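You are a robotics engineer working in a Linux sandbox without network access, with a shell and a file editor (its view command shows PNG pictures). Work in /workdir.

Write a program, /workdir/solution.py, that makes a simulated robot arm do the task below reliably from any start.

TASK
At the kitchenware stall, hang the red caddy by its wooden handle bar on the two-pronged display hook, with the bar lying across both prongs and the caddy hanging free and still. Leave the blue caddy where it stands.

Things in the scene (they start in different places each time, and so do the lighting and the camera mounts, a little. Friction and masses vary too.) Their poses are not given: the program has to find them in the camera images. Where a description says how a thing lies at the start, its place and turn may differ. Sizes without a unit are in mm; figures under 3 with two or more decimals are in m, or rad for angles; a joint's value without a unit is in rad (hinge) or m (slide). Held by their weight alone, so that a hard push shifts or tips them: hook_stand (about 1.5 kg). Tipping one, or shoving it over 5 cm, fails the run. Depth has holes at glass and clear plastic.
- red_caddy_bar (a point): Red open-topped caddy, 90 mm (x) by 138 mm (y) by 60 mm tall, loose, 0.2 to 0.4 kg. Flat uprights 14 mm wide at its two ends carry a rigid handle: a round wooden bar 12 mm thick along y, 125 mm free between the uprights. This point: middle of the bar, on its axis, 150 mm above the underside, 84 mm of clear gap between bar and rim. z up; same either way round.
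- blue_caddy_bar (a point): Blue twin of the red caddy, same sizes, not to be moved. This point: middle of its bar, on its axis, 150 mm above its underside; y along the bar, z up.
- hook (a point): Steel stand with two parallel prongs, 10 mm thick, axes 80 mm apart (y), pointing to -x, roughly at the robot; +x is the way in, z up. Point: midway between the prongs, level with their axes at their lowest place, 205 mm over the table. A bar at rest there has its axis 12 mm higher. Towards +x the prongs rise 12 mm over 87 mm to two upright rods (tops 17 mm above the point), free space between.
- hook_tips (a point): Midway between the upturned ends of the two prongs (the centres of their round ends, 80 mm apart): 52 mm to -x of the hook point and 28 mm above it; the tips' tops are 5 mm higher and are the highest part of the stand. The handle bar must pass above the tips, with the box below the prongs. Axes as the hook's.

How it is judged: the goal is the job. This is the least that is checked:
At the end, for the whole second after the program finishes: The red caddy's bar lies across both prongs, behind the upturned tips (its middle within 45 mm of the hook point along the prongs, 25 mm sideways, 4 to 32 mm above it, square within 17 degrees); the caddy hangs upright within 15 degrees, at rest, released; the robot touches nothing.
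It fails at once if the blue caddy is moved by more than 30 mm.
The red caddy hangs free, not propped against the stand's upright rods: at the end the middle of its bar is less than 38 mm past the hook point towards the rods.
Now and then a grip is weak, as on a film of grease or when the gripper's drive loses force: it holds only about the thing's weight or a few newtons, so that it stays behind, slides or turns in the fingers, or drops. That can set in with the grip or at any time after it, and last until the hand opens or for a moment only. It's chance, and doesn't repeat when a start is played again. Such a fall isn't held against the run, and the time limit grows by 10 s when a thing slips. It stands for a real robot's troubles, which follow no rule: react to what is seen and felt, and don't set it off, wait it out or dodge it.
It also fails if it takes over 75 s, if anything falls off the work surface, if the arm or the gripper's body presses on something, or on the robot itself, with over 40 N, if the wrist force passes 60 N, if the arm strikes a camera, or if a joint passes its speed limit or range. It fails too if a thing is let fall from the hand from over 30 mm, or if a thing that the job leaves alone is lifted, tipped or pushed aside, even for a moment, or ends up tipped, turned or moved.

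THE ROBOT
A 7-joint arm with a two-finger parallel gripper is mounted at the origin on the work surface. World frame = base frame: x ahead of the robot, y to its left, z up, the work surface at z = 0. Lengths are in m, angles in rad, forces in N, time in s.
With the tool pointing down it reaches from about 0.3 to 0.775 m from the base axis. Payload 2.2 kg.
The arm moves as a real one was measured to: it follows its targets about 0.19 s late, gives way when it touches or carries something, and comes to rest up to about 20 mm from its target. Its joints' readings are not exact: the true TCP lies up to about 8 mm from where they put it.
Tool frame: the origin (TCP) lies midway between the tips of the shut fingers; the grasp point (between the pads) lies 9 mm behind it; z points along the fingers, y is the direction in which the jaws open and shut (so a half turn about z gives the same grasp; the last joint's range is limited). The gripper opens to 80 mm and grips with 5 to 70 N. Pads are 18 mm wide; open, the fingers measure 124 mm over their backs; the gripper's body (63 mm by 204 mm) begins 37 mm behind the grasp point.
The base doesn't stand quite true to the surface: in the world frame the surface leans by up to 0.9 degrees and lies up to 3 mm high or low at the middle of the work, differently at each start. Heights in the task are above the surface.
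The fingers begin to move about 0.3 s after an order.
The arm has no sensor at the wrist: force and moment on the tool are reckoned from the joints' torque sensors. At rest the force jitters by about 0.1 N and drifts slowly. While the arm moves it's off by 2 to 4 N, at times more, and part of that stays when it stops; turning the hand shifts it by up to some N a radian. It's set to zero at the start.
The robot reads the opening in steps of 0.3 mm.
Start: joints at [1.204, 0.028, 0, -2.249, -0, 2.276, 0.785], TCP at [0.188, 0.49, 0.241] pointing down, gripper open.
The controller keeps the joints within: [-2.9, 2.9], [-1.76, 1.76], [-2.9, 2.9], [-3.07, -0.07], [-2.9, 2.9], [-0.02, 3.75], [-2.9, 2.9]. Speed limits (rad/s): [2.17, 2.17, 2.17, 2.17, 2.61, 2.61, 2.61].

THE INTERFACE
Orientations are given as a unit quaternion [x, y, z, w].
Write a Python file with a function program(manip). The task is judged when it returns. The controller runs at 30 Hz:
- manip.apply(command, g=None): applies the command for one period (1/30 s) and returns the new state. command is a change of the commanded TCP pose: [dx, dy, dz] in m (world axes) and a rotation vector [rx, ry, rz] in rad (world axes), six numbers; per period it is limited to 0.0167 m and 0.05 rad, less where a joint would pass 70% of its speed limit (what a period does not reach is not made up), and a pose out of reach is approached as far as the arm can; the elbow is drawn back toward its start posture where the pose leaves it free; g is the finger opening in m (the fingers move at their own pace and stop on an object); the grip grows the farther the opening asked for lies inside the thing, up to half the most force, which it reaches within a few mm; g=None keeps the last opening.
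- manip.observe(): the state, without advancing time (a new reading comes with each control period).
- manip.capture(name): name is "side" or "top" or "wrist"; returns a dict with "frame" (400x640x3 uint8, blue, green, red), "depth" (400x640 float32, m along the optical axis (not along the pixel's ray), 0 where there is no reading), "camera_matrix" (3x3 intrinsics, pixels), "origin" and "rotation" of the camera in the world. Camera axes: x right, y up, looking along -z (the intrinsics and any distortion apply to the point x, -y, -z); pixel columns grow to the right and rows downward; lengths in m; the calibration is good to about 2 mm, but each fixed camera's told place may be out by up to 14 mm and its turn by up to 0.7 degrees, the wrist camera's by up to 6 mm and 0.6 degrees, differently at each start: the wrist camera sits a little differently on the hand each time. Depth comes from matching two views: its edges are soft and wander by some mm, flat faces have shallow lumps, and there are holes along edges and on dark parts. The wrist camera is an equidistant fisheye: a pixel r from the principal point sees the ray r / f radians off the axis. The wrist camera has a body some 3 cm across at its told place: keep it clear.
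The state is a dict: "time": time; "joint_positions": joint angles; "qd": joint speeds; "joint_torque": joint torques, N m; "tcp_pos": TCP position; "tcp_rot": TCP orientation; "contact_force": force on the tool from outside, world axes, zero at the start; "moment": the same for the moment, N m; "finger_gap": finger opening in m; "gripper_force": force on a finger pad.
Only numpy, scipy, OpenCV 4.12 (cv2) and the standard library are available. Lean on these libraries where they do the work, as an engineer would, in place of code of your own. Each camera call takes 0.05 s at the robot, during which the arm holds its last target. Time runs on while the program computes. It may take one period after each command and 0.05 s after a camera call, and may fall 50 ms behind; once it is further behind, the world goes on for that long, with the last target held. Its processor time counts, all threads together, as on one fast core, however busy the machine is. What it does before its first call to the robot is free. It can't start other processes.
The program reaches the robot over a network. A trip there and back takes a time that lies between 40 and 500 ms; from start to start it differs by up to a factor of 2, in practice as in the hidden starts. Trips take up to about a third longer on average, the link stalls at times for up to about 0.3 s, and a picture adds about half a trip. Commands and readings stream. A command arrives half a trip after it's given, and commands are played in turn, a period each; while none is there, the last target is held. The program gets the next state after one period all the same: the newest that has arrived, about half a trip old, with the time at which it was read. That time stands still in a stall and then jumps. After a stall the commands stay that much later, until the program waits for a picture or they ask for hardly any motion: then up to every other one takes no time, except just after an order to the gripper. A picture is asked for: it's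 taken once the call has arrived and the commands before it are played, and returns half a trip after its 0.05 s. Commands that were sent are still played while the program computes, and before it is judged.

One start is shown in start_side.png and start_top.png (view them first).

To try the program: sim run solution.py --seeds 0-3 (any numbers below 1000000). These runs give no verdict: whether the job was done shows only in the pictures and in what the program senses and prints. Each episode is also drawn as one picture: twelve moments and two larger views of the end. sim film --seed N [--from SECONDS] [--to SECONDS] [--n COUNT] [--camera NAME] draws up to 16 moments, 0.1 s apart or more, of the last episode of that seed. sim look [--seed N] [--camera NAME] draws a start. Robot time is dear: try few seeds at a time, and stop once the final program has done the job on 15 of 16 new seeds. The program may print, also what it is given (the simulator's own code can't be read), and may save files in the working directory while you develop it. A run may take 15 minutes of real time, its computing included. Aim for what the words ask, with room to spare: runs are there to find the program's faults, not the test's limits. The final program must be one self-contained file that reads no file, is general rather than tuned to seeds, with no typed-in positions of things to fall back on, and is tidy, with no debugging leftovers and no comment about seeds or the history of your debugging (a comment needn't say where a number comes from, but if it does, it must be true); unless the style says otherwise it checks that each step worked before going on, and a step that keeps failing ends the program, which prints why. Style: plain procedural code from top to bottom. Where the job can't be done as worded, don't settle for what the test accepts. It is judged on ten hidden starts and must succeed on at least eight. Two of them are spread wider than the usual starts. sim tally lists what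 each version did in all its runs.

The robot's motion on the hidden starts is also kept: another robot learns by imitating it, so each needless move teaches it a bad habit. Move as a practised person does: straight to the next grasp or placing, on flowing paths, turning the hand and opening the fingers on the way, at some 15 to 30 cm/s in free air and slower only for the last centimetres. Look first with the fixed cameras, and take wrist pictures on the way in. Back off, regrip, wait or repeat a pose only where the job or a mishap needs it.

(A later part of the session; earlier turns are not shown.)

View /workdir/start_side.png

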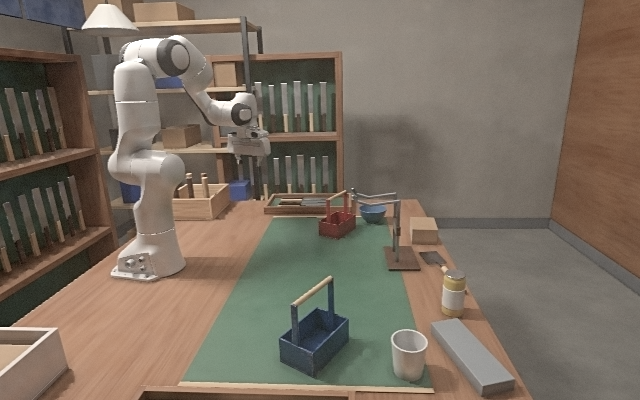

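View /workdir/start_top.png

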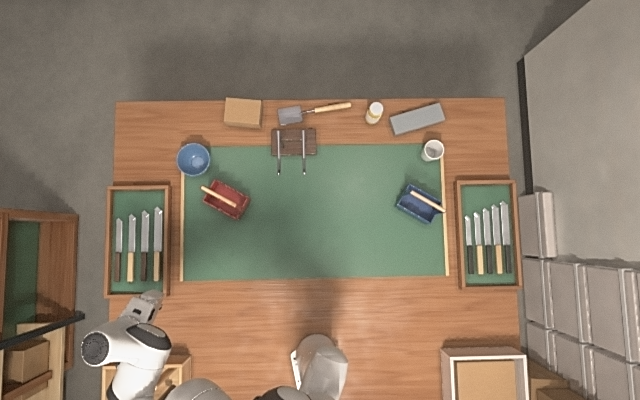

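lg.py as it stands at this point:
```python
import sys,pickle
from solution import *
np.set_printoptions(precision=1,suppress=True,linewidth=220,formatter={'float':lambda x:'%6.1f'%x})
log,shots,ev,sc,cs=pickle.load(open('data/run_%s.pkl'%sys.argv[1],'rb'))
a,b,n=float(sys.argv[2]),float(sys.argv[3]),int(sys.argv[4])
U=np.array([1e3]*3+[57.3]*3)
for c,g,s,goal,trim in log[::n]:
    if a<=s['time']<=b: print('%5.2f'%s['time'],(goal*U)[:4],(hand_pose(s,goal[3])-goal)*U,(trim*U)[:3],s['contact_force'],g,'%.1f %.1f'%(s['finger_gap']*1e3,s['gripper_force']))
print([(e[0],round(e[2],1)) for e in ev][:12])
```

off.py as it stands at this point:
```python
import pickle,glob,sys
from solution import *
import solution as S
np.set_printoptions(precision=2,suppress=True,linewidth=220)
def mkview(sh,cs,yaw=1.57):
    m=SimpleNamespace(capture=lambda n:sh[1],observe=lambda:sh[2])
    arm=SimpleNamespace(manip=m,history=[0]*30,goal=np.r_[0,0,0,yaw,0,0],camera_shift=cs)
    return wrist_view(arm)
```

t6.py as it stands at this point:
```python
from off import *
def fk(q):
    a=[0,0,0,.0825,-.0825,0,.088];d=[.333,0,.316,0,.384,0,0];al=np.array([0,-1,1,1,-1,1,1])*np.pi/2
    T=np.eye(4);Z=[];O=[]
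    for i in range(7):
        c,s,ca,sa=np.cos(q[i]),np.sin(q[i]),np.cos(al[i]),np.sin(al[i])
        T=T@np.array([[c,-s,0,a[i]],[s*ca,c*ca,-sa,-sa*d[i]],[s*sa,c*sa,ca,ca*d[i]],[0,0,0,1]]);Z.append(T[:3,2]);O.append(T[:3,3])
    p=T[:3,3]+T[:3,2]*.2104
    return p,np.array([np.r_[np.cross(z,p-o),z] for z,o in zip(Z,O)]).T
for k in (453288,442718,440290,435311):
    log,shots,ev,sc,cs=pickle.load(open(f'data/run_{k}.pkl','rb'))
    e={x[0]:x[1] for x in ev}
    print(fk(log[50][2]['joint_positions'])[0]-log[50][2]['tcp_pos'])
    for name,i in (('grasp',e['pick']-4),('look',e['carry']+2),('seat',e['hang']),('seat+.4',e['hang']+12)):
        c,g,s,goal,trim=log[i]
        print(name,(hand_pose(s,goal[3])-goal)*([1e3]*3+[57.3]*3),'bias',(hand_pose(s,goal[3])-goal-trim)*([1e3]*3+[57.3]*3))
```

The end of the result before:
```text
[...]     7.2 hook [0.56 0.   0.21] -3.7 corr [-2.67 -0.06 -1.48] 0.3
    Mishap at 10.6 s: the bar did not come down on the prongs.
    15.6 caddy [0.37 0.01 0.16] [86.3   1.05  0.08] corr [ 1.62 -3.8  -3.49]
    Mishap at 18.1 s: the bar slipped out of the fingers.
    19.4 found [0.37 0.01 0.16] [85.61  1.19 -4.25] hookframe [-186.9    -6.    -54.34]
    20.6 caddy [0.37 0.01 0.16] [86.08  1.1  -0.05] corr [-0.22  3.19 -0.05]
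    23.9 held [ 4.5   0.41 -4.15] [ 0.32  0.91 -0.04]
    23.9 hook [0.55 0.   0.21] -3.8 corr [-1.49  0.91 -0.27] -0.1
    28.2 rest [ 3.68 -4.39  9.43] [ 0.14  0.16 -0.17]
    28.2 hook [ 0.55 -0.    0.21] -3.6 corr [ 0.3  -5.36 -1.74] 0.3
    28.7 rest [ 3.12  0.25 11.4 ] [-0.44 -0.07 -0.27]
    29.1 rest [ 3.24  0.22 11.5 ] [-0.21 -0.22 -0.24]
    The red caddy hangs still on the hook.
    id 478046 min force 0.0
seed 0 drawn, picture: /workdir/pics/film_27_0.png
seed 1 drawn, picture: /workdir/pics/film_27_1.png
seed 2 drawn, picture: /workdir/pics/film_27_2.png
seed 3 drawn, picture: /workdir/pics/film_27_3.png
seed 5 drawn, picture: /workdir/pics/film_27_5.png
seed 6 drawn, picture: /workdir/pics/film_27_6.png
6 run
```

```bash
cd /workdir; sim film --seed 0 --from 7.5 --to 18 --n 16; sim film --seed 1 --from 10.3 --to 12.5 --n 12;  sim film --seed 2 --from 10 --to 11.6 --n 12; python3 lg.py 478046 8.4 11 3;python3 lg.py 478046 16.5 18.3 2
```

View /workdir/pics/film_27_0.png

View /workdir/pics/film_27_1.png

```text
picture: /workdir/pics/part_0_0.png
picture: /workdir/pics/part_1_1.png
picture: /workdir/pics/part_2_2.png
 8.44 [ 557.6    4.7  253.1   85.6] [ -42.8    3.2   19.9   -0.0    0.2   -1.5] [  -0.6    0.7    6.0] [  -3.1   -0.3   -2.7] None 11.3 22.5
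 8.54 [ 557.8    4.6  246.7   85.6] [ -28.7    2.7   23.3   -0.0    0.3   -1.5] [  -0.7    0.6    6.5] [  -1.5    0.5   -2.8] None 11.3 22.5
 8.63 [ 557.7    4.5  242.2   85.6] [ -18.5    2.3   22.7   -0.0    0.4   -1.3] [  -1.1    0.5    7.4] [  -1.4    1.8   -4.1] None 11.3 22.5
 8.73 [ 557.6    4.4  239.6   85.6] [ -12.2    1.9   17.0    0.0    0.6   -0.7] [  -0.2    0.4    8.8] [  -1.9    0.3   -1.7] None 11.3 22.5
 8.84 [ 557.5    4.4  237.4   85.6] [ -10.0    1.5    9.9    0.0    0.8    0.2] [   2.1    0.2    8.5] [  -2.3   -0.2   -2.5] None 11.3 22.5
 8.93 [ 557.4    4.4  235.2   85.6] [  -9.7    1.2    6.1    0.1    0.9    0.7] [   3.8    0.0    8.4] [  -2.0    0.5   -3.0] None 11.3 22.3
 9.03 [ 557.3    4.3  233.0   85.6] [  -9.6    1.1    5.1    0.1    0.9    0.9] [   4.9   -0.1    8.5] [  -1.3    1.6   -3.3] None 11.3 22.4
 9.11 [ 557.2    4.3  230.8   85.6] [  -9.0    1.0    6.4    0.1    0.8    1.0] [   5.8   -0.2    8.9] [  -1.2    0.4   -4.8] None 11.3 21.7
 9.23 [ 557.0    4.3  228.6   85.6] [  -7.2    0.7    7.8    0.1    0.6    0.8] [   6.6   -0.3    9.1] [  -2.3   -1.9   -2.7] None 11.3 21.9
 9.34 [ 556.9    4.2  226.4   85.6] [  -5.4    0.5    8.6    0.0    0.5    0.7] [   7.3   -0.3    9.0] [  -1.7   -2.2   -4.1] None 11.3 21.9
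 9.42 [ 556.8    4.2  224.3   85.6] [  -4.3    0.4    9.4    0.0    0.4    0.6] [   7.8   -0.3    8.7] [  -1.2   -2.0   -3.7] None 11.3 21.9
 9.51 [ 556.6    4.2  222.1   85.6] [  -3.3    0.2    9.6    0.0    0.3    0.5] [   8.2   -0.3    8.3] [  -2.1   -1.1   -3.1] None 11.3 21.9
 9.64 [ 556.5    4.1  220.5   85.6] [  -1.9    0.1    8.8    0.0    0.2    0.3] [   8.5   -0.3    8.3] [  -1.6   -0.5    0.4] None 11.3 21.9
 9.74 [ 556.5    4.1  220.5   85.6] [  -1.0    0.1    8.8    0.0    0.2    0.1] [   8.5   -0.3    8.3] [  -3.1    0.2    0.1] None 11.3 21.9
 9.81 [ 556.5    4.1  220.5   85.6] [  -0.8    0.1    8.7    0.0    0.1    0.1] [   8.3   -0.3    8.4] [  -3.8    0.3    0.5] None 11.3 21.9
 9.94 [ 556.5    4.1  220.5   85.6] [  -0.5    0.2    8.7    0.0    0.0    0.0] [   8.2   -0.3    8.3] [  -5.0    0.9    0.9] None 11.3 21.9
10.03 [ 556.5    4.1  220.5   85.6] [  -0.5    0.2    8.7    0.0    0.0    0.0] [   8.1   -0.3    7.9] [  -5.0    1.8    1.8] None 11.3 21.8
10.14 [ 556.5    4.1  220.5   85.6] [  -0.5    0.1    8.6    0.0   -0.0    0.0] [   8.2   -0.3    7.0] [  -5.6    1.8    3.1] None 11.3 21.8
10.24 [ 556.5    4.1  220.5   85.6] [  -0.4    0.1    8.6    0.0   -0.1    0.0] [   8.3   -0.3    5.5] [  -5.3    1.5    3.5] None 11.3 21.8
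10.34 [ 556.5    4.1  220.5   85.6] [  -0.4    0.1    8.6    0.0   -0.1    0.0] [   8.4   -0.4    4.3] [  -5.8    1.2    3.9] None 11.3 21.8
10.41 [ 556.5    4.1  220.5   85.6] [  -0.4    0.1    8.6   -0.0   -0.1    0.0] [   8.4   -0.4    3.2] [  -6.3    0.9    4.4] None 11.3 21.8
10.48 [ 556.5    4.1  220.5   85.6] [  -0.4    0.1    8.6   -0.0   -0.2    0.0] [   8.5   -0.4    2.3] [  -6.1    1.3    5.0] None 11.3 21.8
10.63 [ 556.5    4.1  220.5   85.6] [  -0.3    0.1    8.5   -0.0   -0.2    0.0] [   8.5   -0.4    1.9] [  -7.1    1.1    6.2] None 11.3 21.8
10.74 [ 556.5    4.2  225.3   85.6] [  -0.2    0.1    3.7   -0.1   -0.2    0.1] [   8.5   -0.4    0.7] [  -8.1    1.2    6.7] None 11.3 21.8
10.82 [ 556.1    4.2  235.8   85.8] [   0.2    0.1   -6.8   -0.2   -0.2    0.3] [   8.5   -0.4   -0.5] [  -8.0    0.9    6.7] None 11.3 21.8
10.95 [ 554.6    4.4  250.5   86.0] [   1.8   -0.1  -21.5   -0.4   -0.2    0.5] [   8.6   -0.5   -1.6] [  -8.8    0.5    6.6] None 11.3 21.8
[('survey', 0.0), ('camera_shift', 2.7), ('fit_caddy', 2.7), ('pick', 4.5), ('carry', 6.9), ('fit_caddy', 7.2), ('fit_hook', 7.2), ('let_go', 15.1), ('fit_caddy', 15.6), ('pick', 17.5), ('search_bar', 19.4), ('fit_caddy', 20.6)]
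16.55 [ 367.7   12.9  157.8   86.3] [  -3.6    0.6   30.4   -0.2    0.4    0.4] [   0.8   -1.6    5.7] [  -2.3    1.7   -0.2] None 50.1 0.0
16.60 [ 367.7   12.9  157.6   86.3] [  -3.5    0.6   25.6   -0.2    0.4    0.5] [   1.1   -1.6    5.8] [  -0.6   -0.1   -0.1] 0.0 50.1 0.0
16.68 [ 367.7   12.9  157.6   86.3] [  -3.1    0.6   18.6   -0.2    0.4    0.6] [   1.3   -1.7    5.6] [  -2.5    0.3    2.0] 0.0 50.1 0.0
16.75 [ 367.7   12.9  157.6   86.3] [  -2.5    0.6   14.3   -0.2    0.4    0.6] [   1.4   -1.8    5.7] [  -2.0   -2.0    0.4] 0.0 50.1 0.0
16.79 [ 367.7   12.9  157.6   86.3] [  -2.2    0.6   12.1   -0.2    0.4    0.6] [   1.5   -1.8    5.6] [  -2.8   -0.9    0.6] 0.0 50.1 0.0
16.87 [ 367.7   12.9  157.6   86.3] [  -1.7    0.5    9.0   -0.2    0.4    0.6] [   1.5   -1.8    5.5] [  -3.5   -0.3    0.7] 0.0 50.1 0.0
16.94 [ 367.7   12.9  157.6   86.3] [  -1.4    0.5    7.2   -0.2    0.4    0.7] [   1.4   -1.8    5.5] [  -2.3    0.8    0.7] 0.0 50.1 0.0
17.02 [ 367.7   12.9  157.6   86.3] [  -1.2    0.4    6.5   -0.3    0.4    0.6] [   1.4   -1.9    5.6] [  -1.6    0.1   -0.2] None 50.1 0.0
17.05 [ 367.7   12.9  157.6   86.3] [  -1.0    0.4    6.4   -0.3    0.4    0.6] [   1.4   -1.9    5.6] [  -1.3    0.3    0.1] None 49.8 0.0
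17.05 [ 367.7   12.9  157.6   86.3] [  -1.0    0.4    6.4   -0.3    0.4    0.6] [   1.4   -1.9    5.6] [  -1.3    0.3    0.1] None 49.8 0.0
17.22 [ 367.7   12.9  157.6   86.3] [  -0.4    0.4    6.7   -0.3    0.4    0.4] [   1.4   -1.9    5.6] [  -1.8    0.8   -0.1] None 36.8 0.0
17.27 [ 367.7   12.9  157.6   86.3] [  -0.3    0.4    6.7   -0.3    0.4    0.4] [   1.4   -1.9    5.6] [  -2.4    1.2   -0.0] None 31.7 0.0
17.35 [ 367.7   12.9  157.6   86.3] [  -0.2    0.4    6.8   -0.3    0.4    0.3] [   1.4   -1.9    5.6] [  -2.2    1.5   -0.4] None 23.5 0.0
17.41 [ 367.7   12.9  157.6   86.3] [  -0.1    0.4    6.8   -0.3    0.4    0.3] [   1.4   -1.9    5.6] [  -2.0    1.6   -0.2] None 17.7 0.0
17.48 [ 367.7   12.9  157.6   86.3] [  -0.1    0.3    6.8   -0.3    0.4    0.3] [   1.4   -1.9    5.6] [  -2.8    1.5    0.5] None 11.3 35.0
17.53 [ 367.7   12.9  157.6   86.3] [  -0.1    0.3    6.8   -0.3    0.4    0.3] [   1.4   -1.9    5.6] [  -2.9    1.7    1.2] None 10.9 35.0
17.62 [ 367.7   12.9  160.1   86.3] [  -0.1    0.4    4.2   -0.3    0.4    0.3] [   1.4   -1.9    4.5] [  -3.3    1.5    1.1] None 10.9 35.0
17.68 [ 367.7   12.9  165.2   86.3] [  -0.1    0.3   -0.9   -0.3    0.4    0.3] [   1.4   -2.0    3.6] [  -3.3    1.4    1.1] None 10.9 35.0
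17.75 [ 367.7   12.9  172.9   86.3] [  -0.1    0.3   -8.6   -0.3    0.4    0.3] [   1.4   -2.0    2.9] [  -3.1    1.4    1.1] None 10.9 35.0
17.81 [ 367.7   12.9  183.3   86.3] [  -0.1    0.3  -18.9   -0.3    0.4    0.3] [   1.4   -2.0    2.3] [  -3.2    1.5    1.1] None 10.9 35.0
17.88 [ 367.8   12.9  196.3   86.3] [  -0.2    0.3  -32.0   -0.3    0.4    0.3] [   1.4   -2.1    2.0] [  -3.0    1.6    1.2] None 10.9 35.0
17.93 [ 368.1   12.9  212.0   86.3] [  -0.5    0.3  -47.6   -0.3    0.4    0.3] [   1.5   -2.1    2.2] [  -2.5    1.6   -1.2] None 10.9 35.0
18.02 [ 369.0   13.0  229.5   86.3] [  -1.4    0.3  -64.9   -0.3    0.3    0.3] [   1.5   -2.1    2.6] [  -2.7    1.5   -5.0] None 10.9 35.0
18.07 [ 371.5   13.1  245.3   86.3] [  -3.4    0.2  -79.5   -0.3    0.2    0.2] [   1.5   -2.1    2.9] [  -8.2    0.5   11.6] None 10.2 28.8
18.12 [ 376.9   13.3  258.3   86.3] [  -7.5   -0.0  -87.3   -0.3   -0.0    0.2] [   1.4   -2.2    3.2] [  -1.7   -0.4    0.8] None 5.5 0.0
18.19 [ 380.8   13.5  263.8   86.3] [  -9.6   -0.2  -82.6   -0.3   -0.2    0.1] [   1.0   -2.2    3.4] [   0.2    2.6   -0.2] 0.05 1.4 0.0
18.27 [ 380.8   13.5  266.8   86.3] [  -7.7   -0.3  -69.3   -0.3   -0.2    0.0] [   0.4   -2.2    3.3] [  -3.0   -0.2    0.5] 0.05 0.3 0.0
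[('survey', 0.0), ('camera_shift', 2.7), ('fit_caddy', 2.7), ('pick', 4.5), ('carry', 6.9), ('fit_caddy', 7.2), ('fit_hook', 7.2), ('let_go', 15.1), ('fit_caddy', 15.6), ('pick', 17.5), ('search_bar', 19.4), ('fit_caddy', 20.6)]
```

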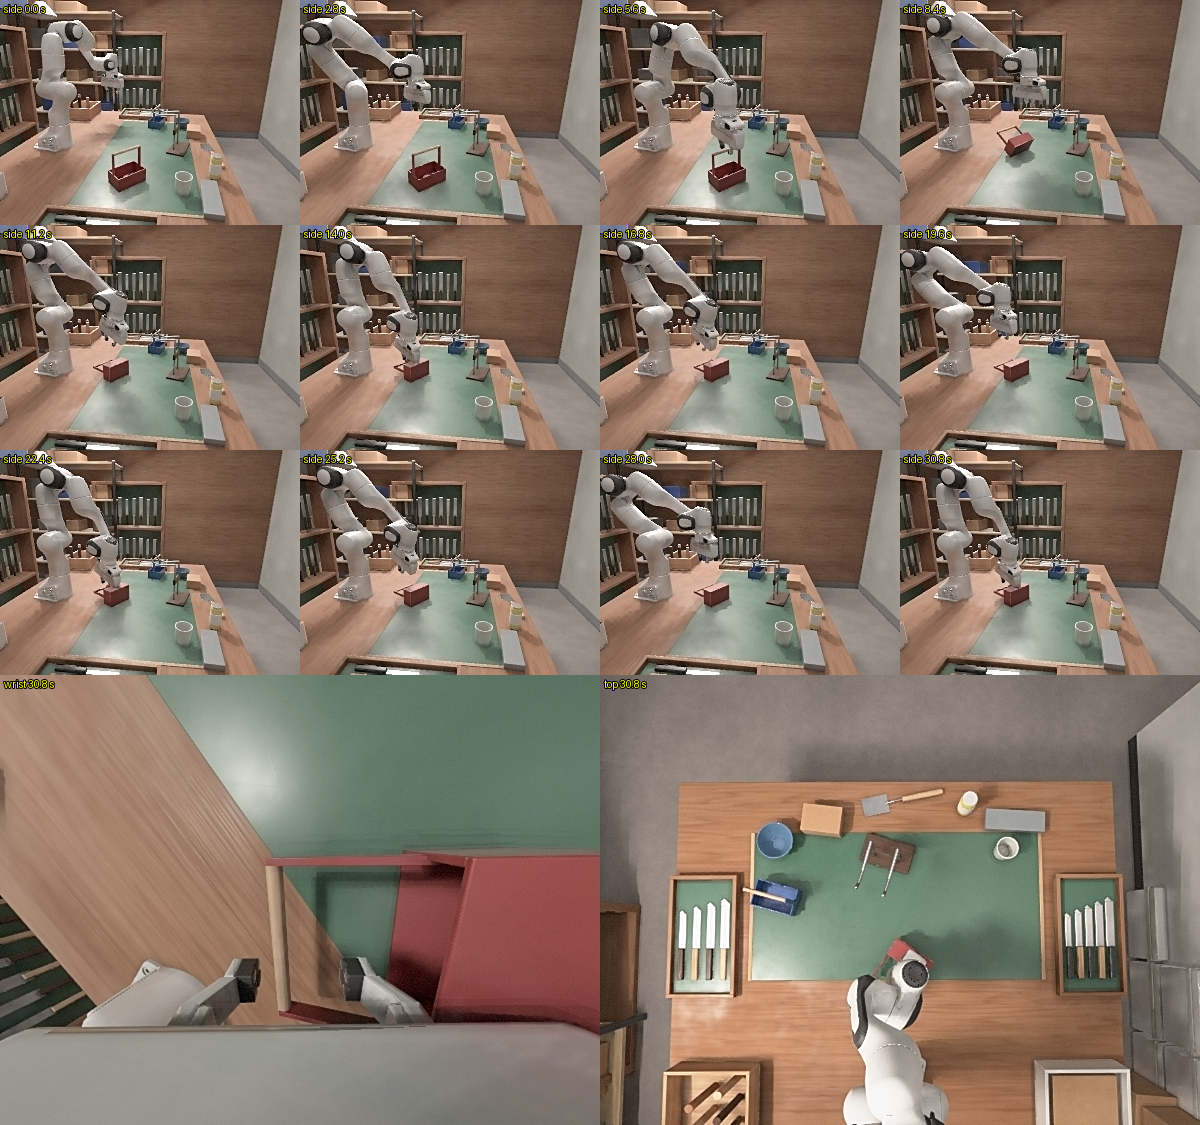

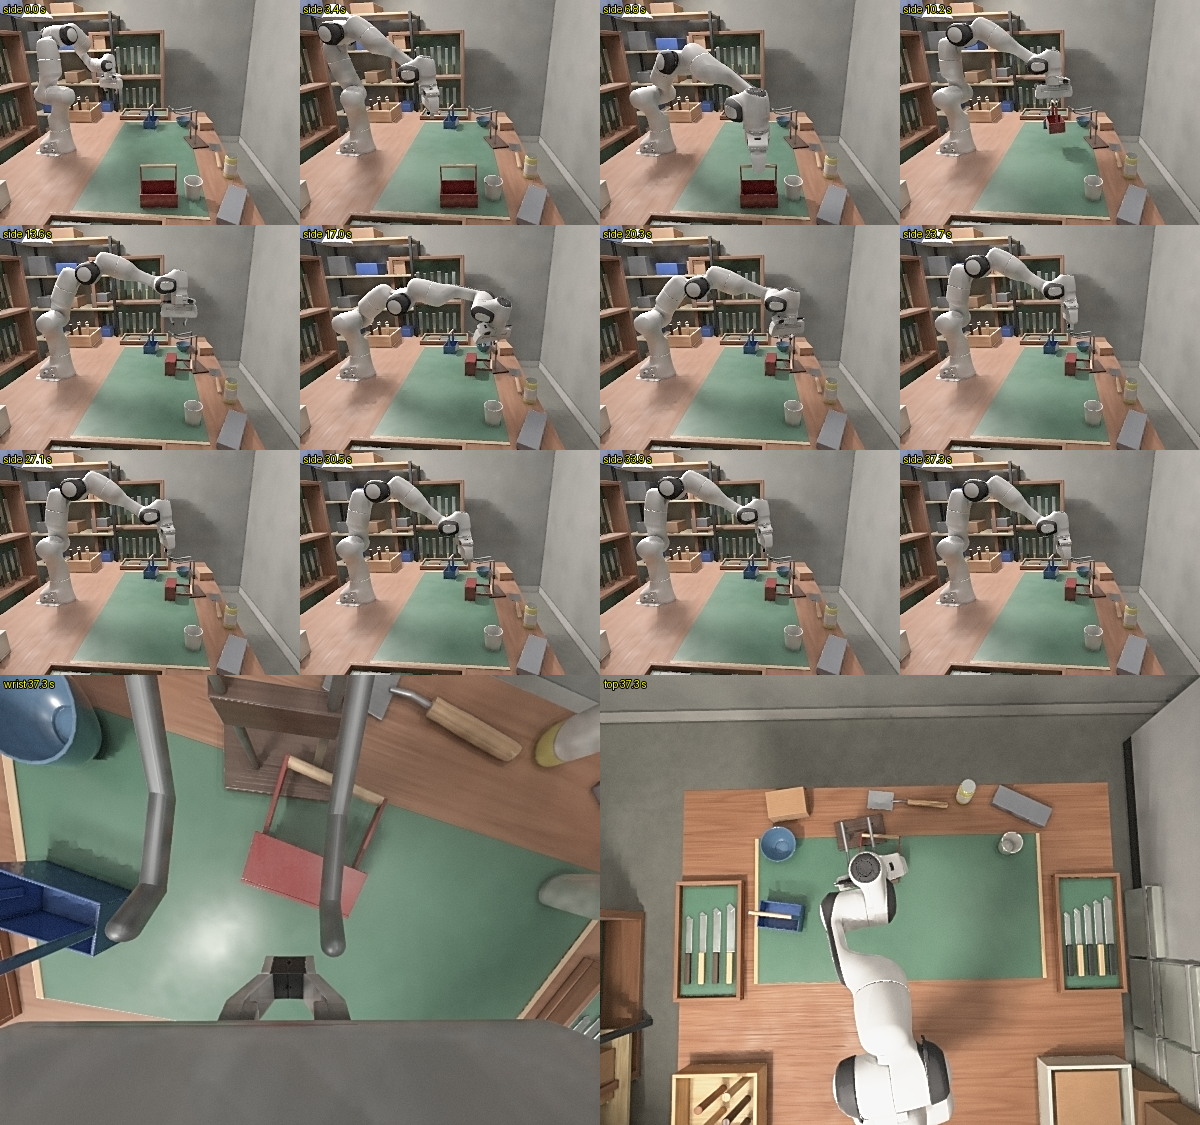

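View /workdir/pics/part_2_2.png

```bash
cd /workdir; python3 lg.py 453288 12.5 16.5 5; cat > t6.py <<'E'
from off import *
for f in sorted(glob.glob('data/run_*')):
    log,shots,ev,sc,cs=pickle.load(open(f,'rb'))
    print(f)
    for x in ev:
      for name,d in (('pick',-2),('hang',-1),('hang',12)):
        if x[0]==name:
          c,g,s,goal,trim=log[x[1]+d]
          print(' ',name,d,(hand_pose(s,goal[3])-goal)*([1e3]*3+[57.3]*3),trim[:3]*1e3,s['contact_force'])
ims=[]
for k,idx in((442718,(3,4,5)),(453288,(2,3,4))):
    log,shots,ev,sc,cs=pickle.load(open(f'data/run_{k}.pkl','rb'))
    ims.append(np.vstack([shots[i][1]['frame'] for i in idx]))
cv2.imwrite('a.png',np.hstack(ims))
E
python3 t6.py
```

View /workdir/a.png

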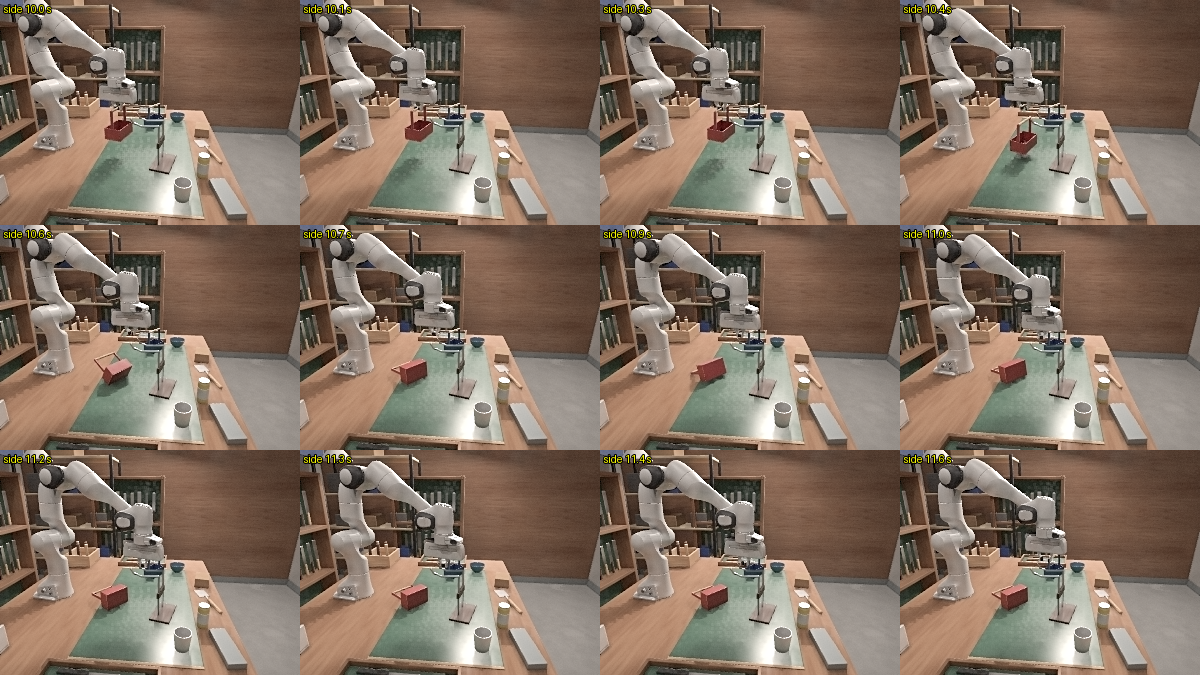

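```text
12.63 [ 252.3    7.8   49.8   55.9] [  15.6   -6.6   37.1   -1.7   -1.8   -2.5] [  -1.1    0.0    1.1] [  -7.6   -1.5   26.7] None 50.1 0.0
12.82 [ 252.3    7.8   49.8   55.9] [  19.5   -5.3   34.8   -2.0   -2.5   -3.8] [  -4.1    0.3   -2.0] [  -5.9   -1.9   32.9] None 50.1 0.0
12.97 [ 252.3    7.8   49.8   55.9] [  21.0   -5.0   34.0   -1.9   -2.7   -4.2] [  -4.1    0.3   -2.0] [  -7.2   -3.8   35.1] 0.0105 50.1 0.0
13.16 [ 252.3    7.8   49.8   55.9] [  20.9   -5.0   33.9   -1.9   -2.6   -4.2] [  -4.1    0.3   -2.0] [  -7.6   -4.0   38.6] 0.0105 50.1 0.0
13.32 [ 252.3    7.8   49.8   55.9] [  20.9   -5.0   33.9   -1.9   -2.6   -4.2] [  -4.1    0.3   -2.0] [  -7.7   -4.1   38.4] 0.0105 50.1 0.0
13.47 [ 252.3    7.8   49.8   55.9] [  20.9   -5.0   33.9   -1.9   -2.6   -4.2] [  -4.1    0.3   -2.0] [  -7.8   -3.9   38.4] None 50.1 0.0
13.67 [ 252.3    7.8   49.8   55.9] [  20.9   -5.0   33.9   -1.9   -2.6   -4.2] [  -4.1    0.3   -2.0] [  -7.6   -4.0   38.5] None 34.4 0.0
13.79 [ 252.3    7.8   49.8   55.9] [  20.9   -5.0   33.9   -1.9   -2.6   -4.2] [  -4.1    0.3   -2.0] [  -7.8   -4.1   38.4] None 21.8 0.0
13.98 [ 252.3    7.8   49.8   55.9] [  20.9   -5.0   33.9   -1.9   -2.6   -4.2] [  -4.1    0.3   -2.0] [  -7.7   -4.0   38.6] None 10.9 0.0
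14.16 [ 252.3    7.8   50.3   55.9] [  20.9   -5.0   33.4   -1.9   -2.6   -4.2] [  -4.1    0.3   -2.0] [  -7.7   -4.0   38.6] None 10.6 0.0
14.33 [ 252.3    7.8   62.7   55.9] [  20.9   -5.0   21.0   -1.9   -2.6   -4.2] [  -4.1    0.3   -2.0] [  -7.8   -4.0   38.5] None 10.6 0.0
14.48 [ 252.3    7.8   82.7   55.9] [  20.9   -5.0    1.0   -1.9   -2.6   -4.2] [  -4.1    0.3   -2.0] [  -7.9   -4.0   38.6] None 10.6 0.0
14.62 [ 252.3    7.8  102.7   55.9] [  21.0   -5.0  -18.9   -1.9   -2.6   -4.3] [  -4.1    0.3   -2.0] [  -7.2   -5.7   33.9] None 10.6 0.0
14.82 [ 252.3    7.8  122.7   55.9] [  17.7   -4.3  -37.3    0.1   -2.1   -3.5] [  -5.7    0.7   -2.2] [   2.8   -3.4   12.2] None 10.6 0.0
14.98 [ 252.3    7.8  142.7   55.9] [   7.4    0.7  -52.1    1.5   -1.1   -0.7] [  -9.8    1.3   -2.0] [  -0.6    0.6   -1.2] None 10.6 0.0
15.16 [ 252.3    7.8  162.6   55.9] [  -0.5    3.4  -60.9    2.0   -0.3    1.5] [  -9.0    0.2   -1.8] [  -0.2   -1.7   -2.1] None 10.6 0.0
15.32 [ 252.3    7.8  175.8   55.9] [  -4.7    4.6  -57.0    2.0   -0.0    2.7] [  -6.6   -1.1   -1.8] [  -0.1    0.7   -0.7] None 10.6 0.0
15.48 [ 252.3    7.8  174.6   55.9] [  -6.6    4.9  -34.8    1.6   -0.1    3.0] [  -4.6   -2.1   -1.7] [  -1.7    0.2    0.2] None 10.6 0.0
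15.65 [ 252.3    7.8  166.3   55.9] [  -5.1    4.1   -7.1    1.0   -0.5    2.2] [  -4.2   -2.6   -1.8] [   1.2    0.4   -1.6] None 10.6 0.0
15.82 [ 252.3    7.8  158.4   55.9] [  -2.0    2.7   11.6    0.5   -1.0    1.0] [  -4.2   -2.9   -1.6] [  -0.8    0.2   -0.5] None 10.6 0.0
15.99 [ 252.3    7.8  157.8   55.9] [  -2.3    2.4   12.5    0.3   -1.0    0.9] [  -4.0   -3.1   -1.5] [  -1.2    1.6   -0.0] 0.05 10.6 0.0
16.16 [ 252.3    7.8  157.8   55.9] [  -4.0    2.0    7.7    0.3   -0.8    0.8] [  -4.0   -3.1   -1.5] [  -0.1    0.4   -0.7] 0.05 10.6 0.0
16.30 [ 252.3    7.8  157.8   55.9] [  -4.8    1.6    3.3    0.2   -0.5    0.9] [  -4.0   -3.1   -1.5] [  -0.3   -0.1    0.3] 0.05 10.6 0.0
16.46 [ 252.3    7.8  157.8   55.9] [  -5.1    1.4    1.5    0.2   -0.3    1.0] [  -4.0   -3.1   -1.5] [   0.3    0.2    0.1] 0.05 13.3 0.0
[('survey', 0.0), ('camera_shift', 4.4), ('fit_caddy', 4.4), ('pick', 6.3), ('search_bar', 9.7), ('let_go', 17.3), ('fetch', 17.3), ('search_bar', 18.9), ('let_go', 26.2), ('fetch', 26.2), ('search_bar', 27.8)]
data/run_435311.pkl
  pick -2 [ 4.38 -2.62 -4.    1.22 -0.19 -0.18] [ 1.61 -3.21  1.61] [-2.38 -0.13 -1.83]
data/run_440018.pkl
  pick -2 [ 1.94  3.21 -0.5  -0.83  0.59 -0.02] [0.44 2.48 1.91] [ 5.44 -4.04  1.53]
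  pick -2 [ 0.36  1.59  3.81 -0.33  0.12  0.18] [ 1.83 -0.04  3.05] [ 0.49 -0.47 -0.67]
  hang -1 [-0.51  0.15  7.44  0.02  0.31  0.58] [6.77 0.22 7.29] [ 0.54 -2.87 -1.96]
  hang 12 [1.61 0.32 1.98 0.01 0.12 0.36] [6.75 0.21 7.31] [-1.17 -2.54  1.82]
data/run_440290.pkl
  pick -2 [ 4.75 -2.53 -3.29  0.64 -0.89  0.  ] [ 2.59 -2.1   1.61] [ 0.47 -0.2   2.38]
data/run_440432.pkl
  pick -2 [ 1.62 -0.88 -2.24  0.96 -0.63 -0.22] [ 6.33 -5.65  2.29] [ 4.38 -0.33  2.23]
  pick -2 [ 1.35 -0.6   2.08 -0.09 -0.14  0.05] [ 3.74 -5.2   4.56] [4.71 2.51 0.94]
  hang -1 [-1.01 -0.33  7.99 -0.1   0.59  0.95] [ 6.74 -2.42  8.09] [ 0.2  -1.08 -3.81]
  hang 12 [ 1.15 -0.98  2.59  0.11  0.7   0.63] [ 6.81 -2.39  8.04] [ 1.46  1.24 -0.92]
data/run_442718.pkl
  pick -2 [ 2.44 -0.24 -2.12  0.62  0.18  0.68] [ 5.46 -5.05  1.11] [-1.91  1.57 -1.22]
data/run_453288.pkl
  pick -2 [ 3.17 -0.24 -3.92 -0.13 -0.45  0.46] [ 4.67 -3.52 -0.54] [0.38 1.67 0.15]
data/run_459149.pkl
  pick -2 [ 1.96  3.38 -0.42 -0.18 -0.35  0.76] [ 0.53 -0.08  2.9 ] [-1.94  1.28 -1.21]
  hang -1 [-0.75  1.02  7.93  0.08 -0.98  0.69] [ 6.61 -1.45 10.04] [-1.97 -0.43 -3.58]
  hang 12 [ 2.02  0.63  3.69 -0.22 -0.99  0.12] [ 6.63 -1.49 10.01] [-1.59  0.83 -4.1 ]
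data/run_468695.pkl
  pick -2 [ 0.7   0.83  1.48 -0.02 -0.26  0.33] [5.8  4.58 3.09] [7.57 2.93 0.89]
  hang -1 [-0.64 -0.21  7.74 -0.05  0.19  0.54] [7.88 0.74 5.97] [ 1.83  0.92 -2.18]
  hang 12 [ 1.88  0.16  1.49 -0.01  0.08  0.25] [7.87 0.75 5.92] [ 2.34  0.4  -0.71]
data/run_478046.pkl
  pick -2 [ 0.3   2.23  0.2  -1.1   0.5   0.28] [5.02 5.13 1.93] [ 0.76 -4.21  0.89]
  pick -2 [-0.11  0.35  6.79 -0.28  0.41  0.33] [ 1.39 -1.85  5.56] [-2.83  1.45  0.51]
  pick -2 [-0.2  -0.61  3.61 -0.09  0.03  0.24] [ 1.81 -1.86  2.59] [-5.03  1.36  2.87]
  hang -1 [ 1.05 -0.83  7.31  0.08  0.46  0.6 ] [ 6.71 -3.91  8.69] [-2.84  0.01 -2.98]
  hang 12 [ 3.25 -1.13  2.72  0.14  0.45  0.32] [ 6.64 -3.86  8.66] [-2.9   0.75 -0.71]
```

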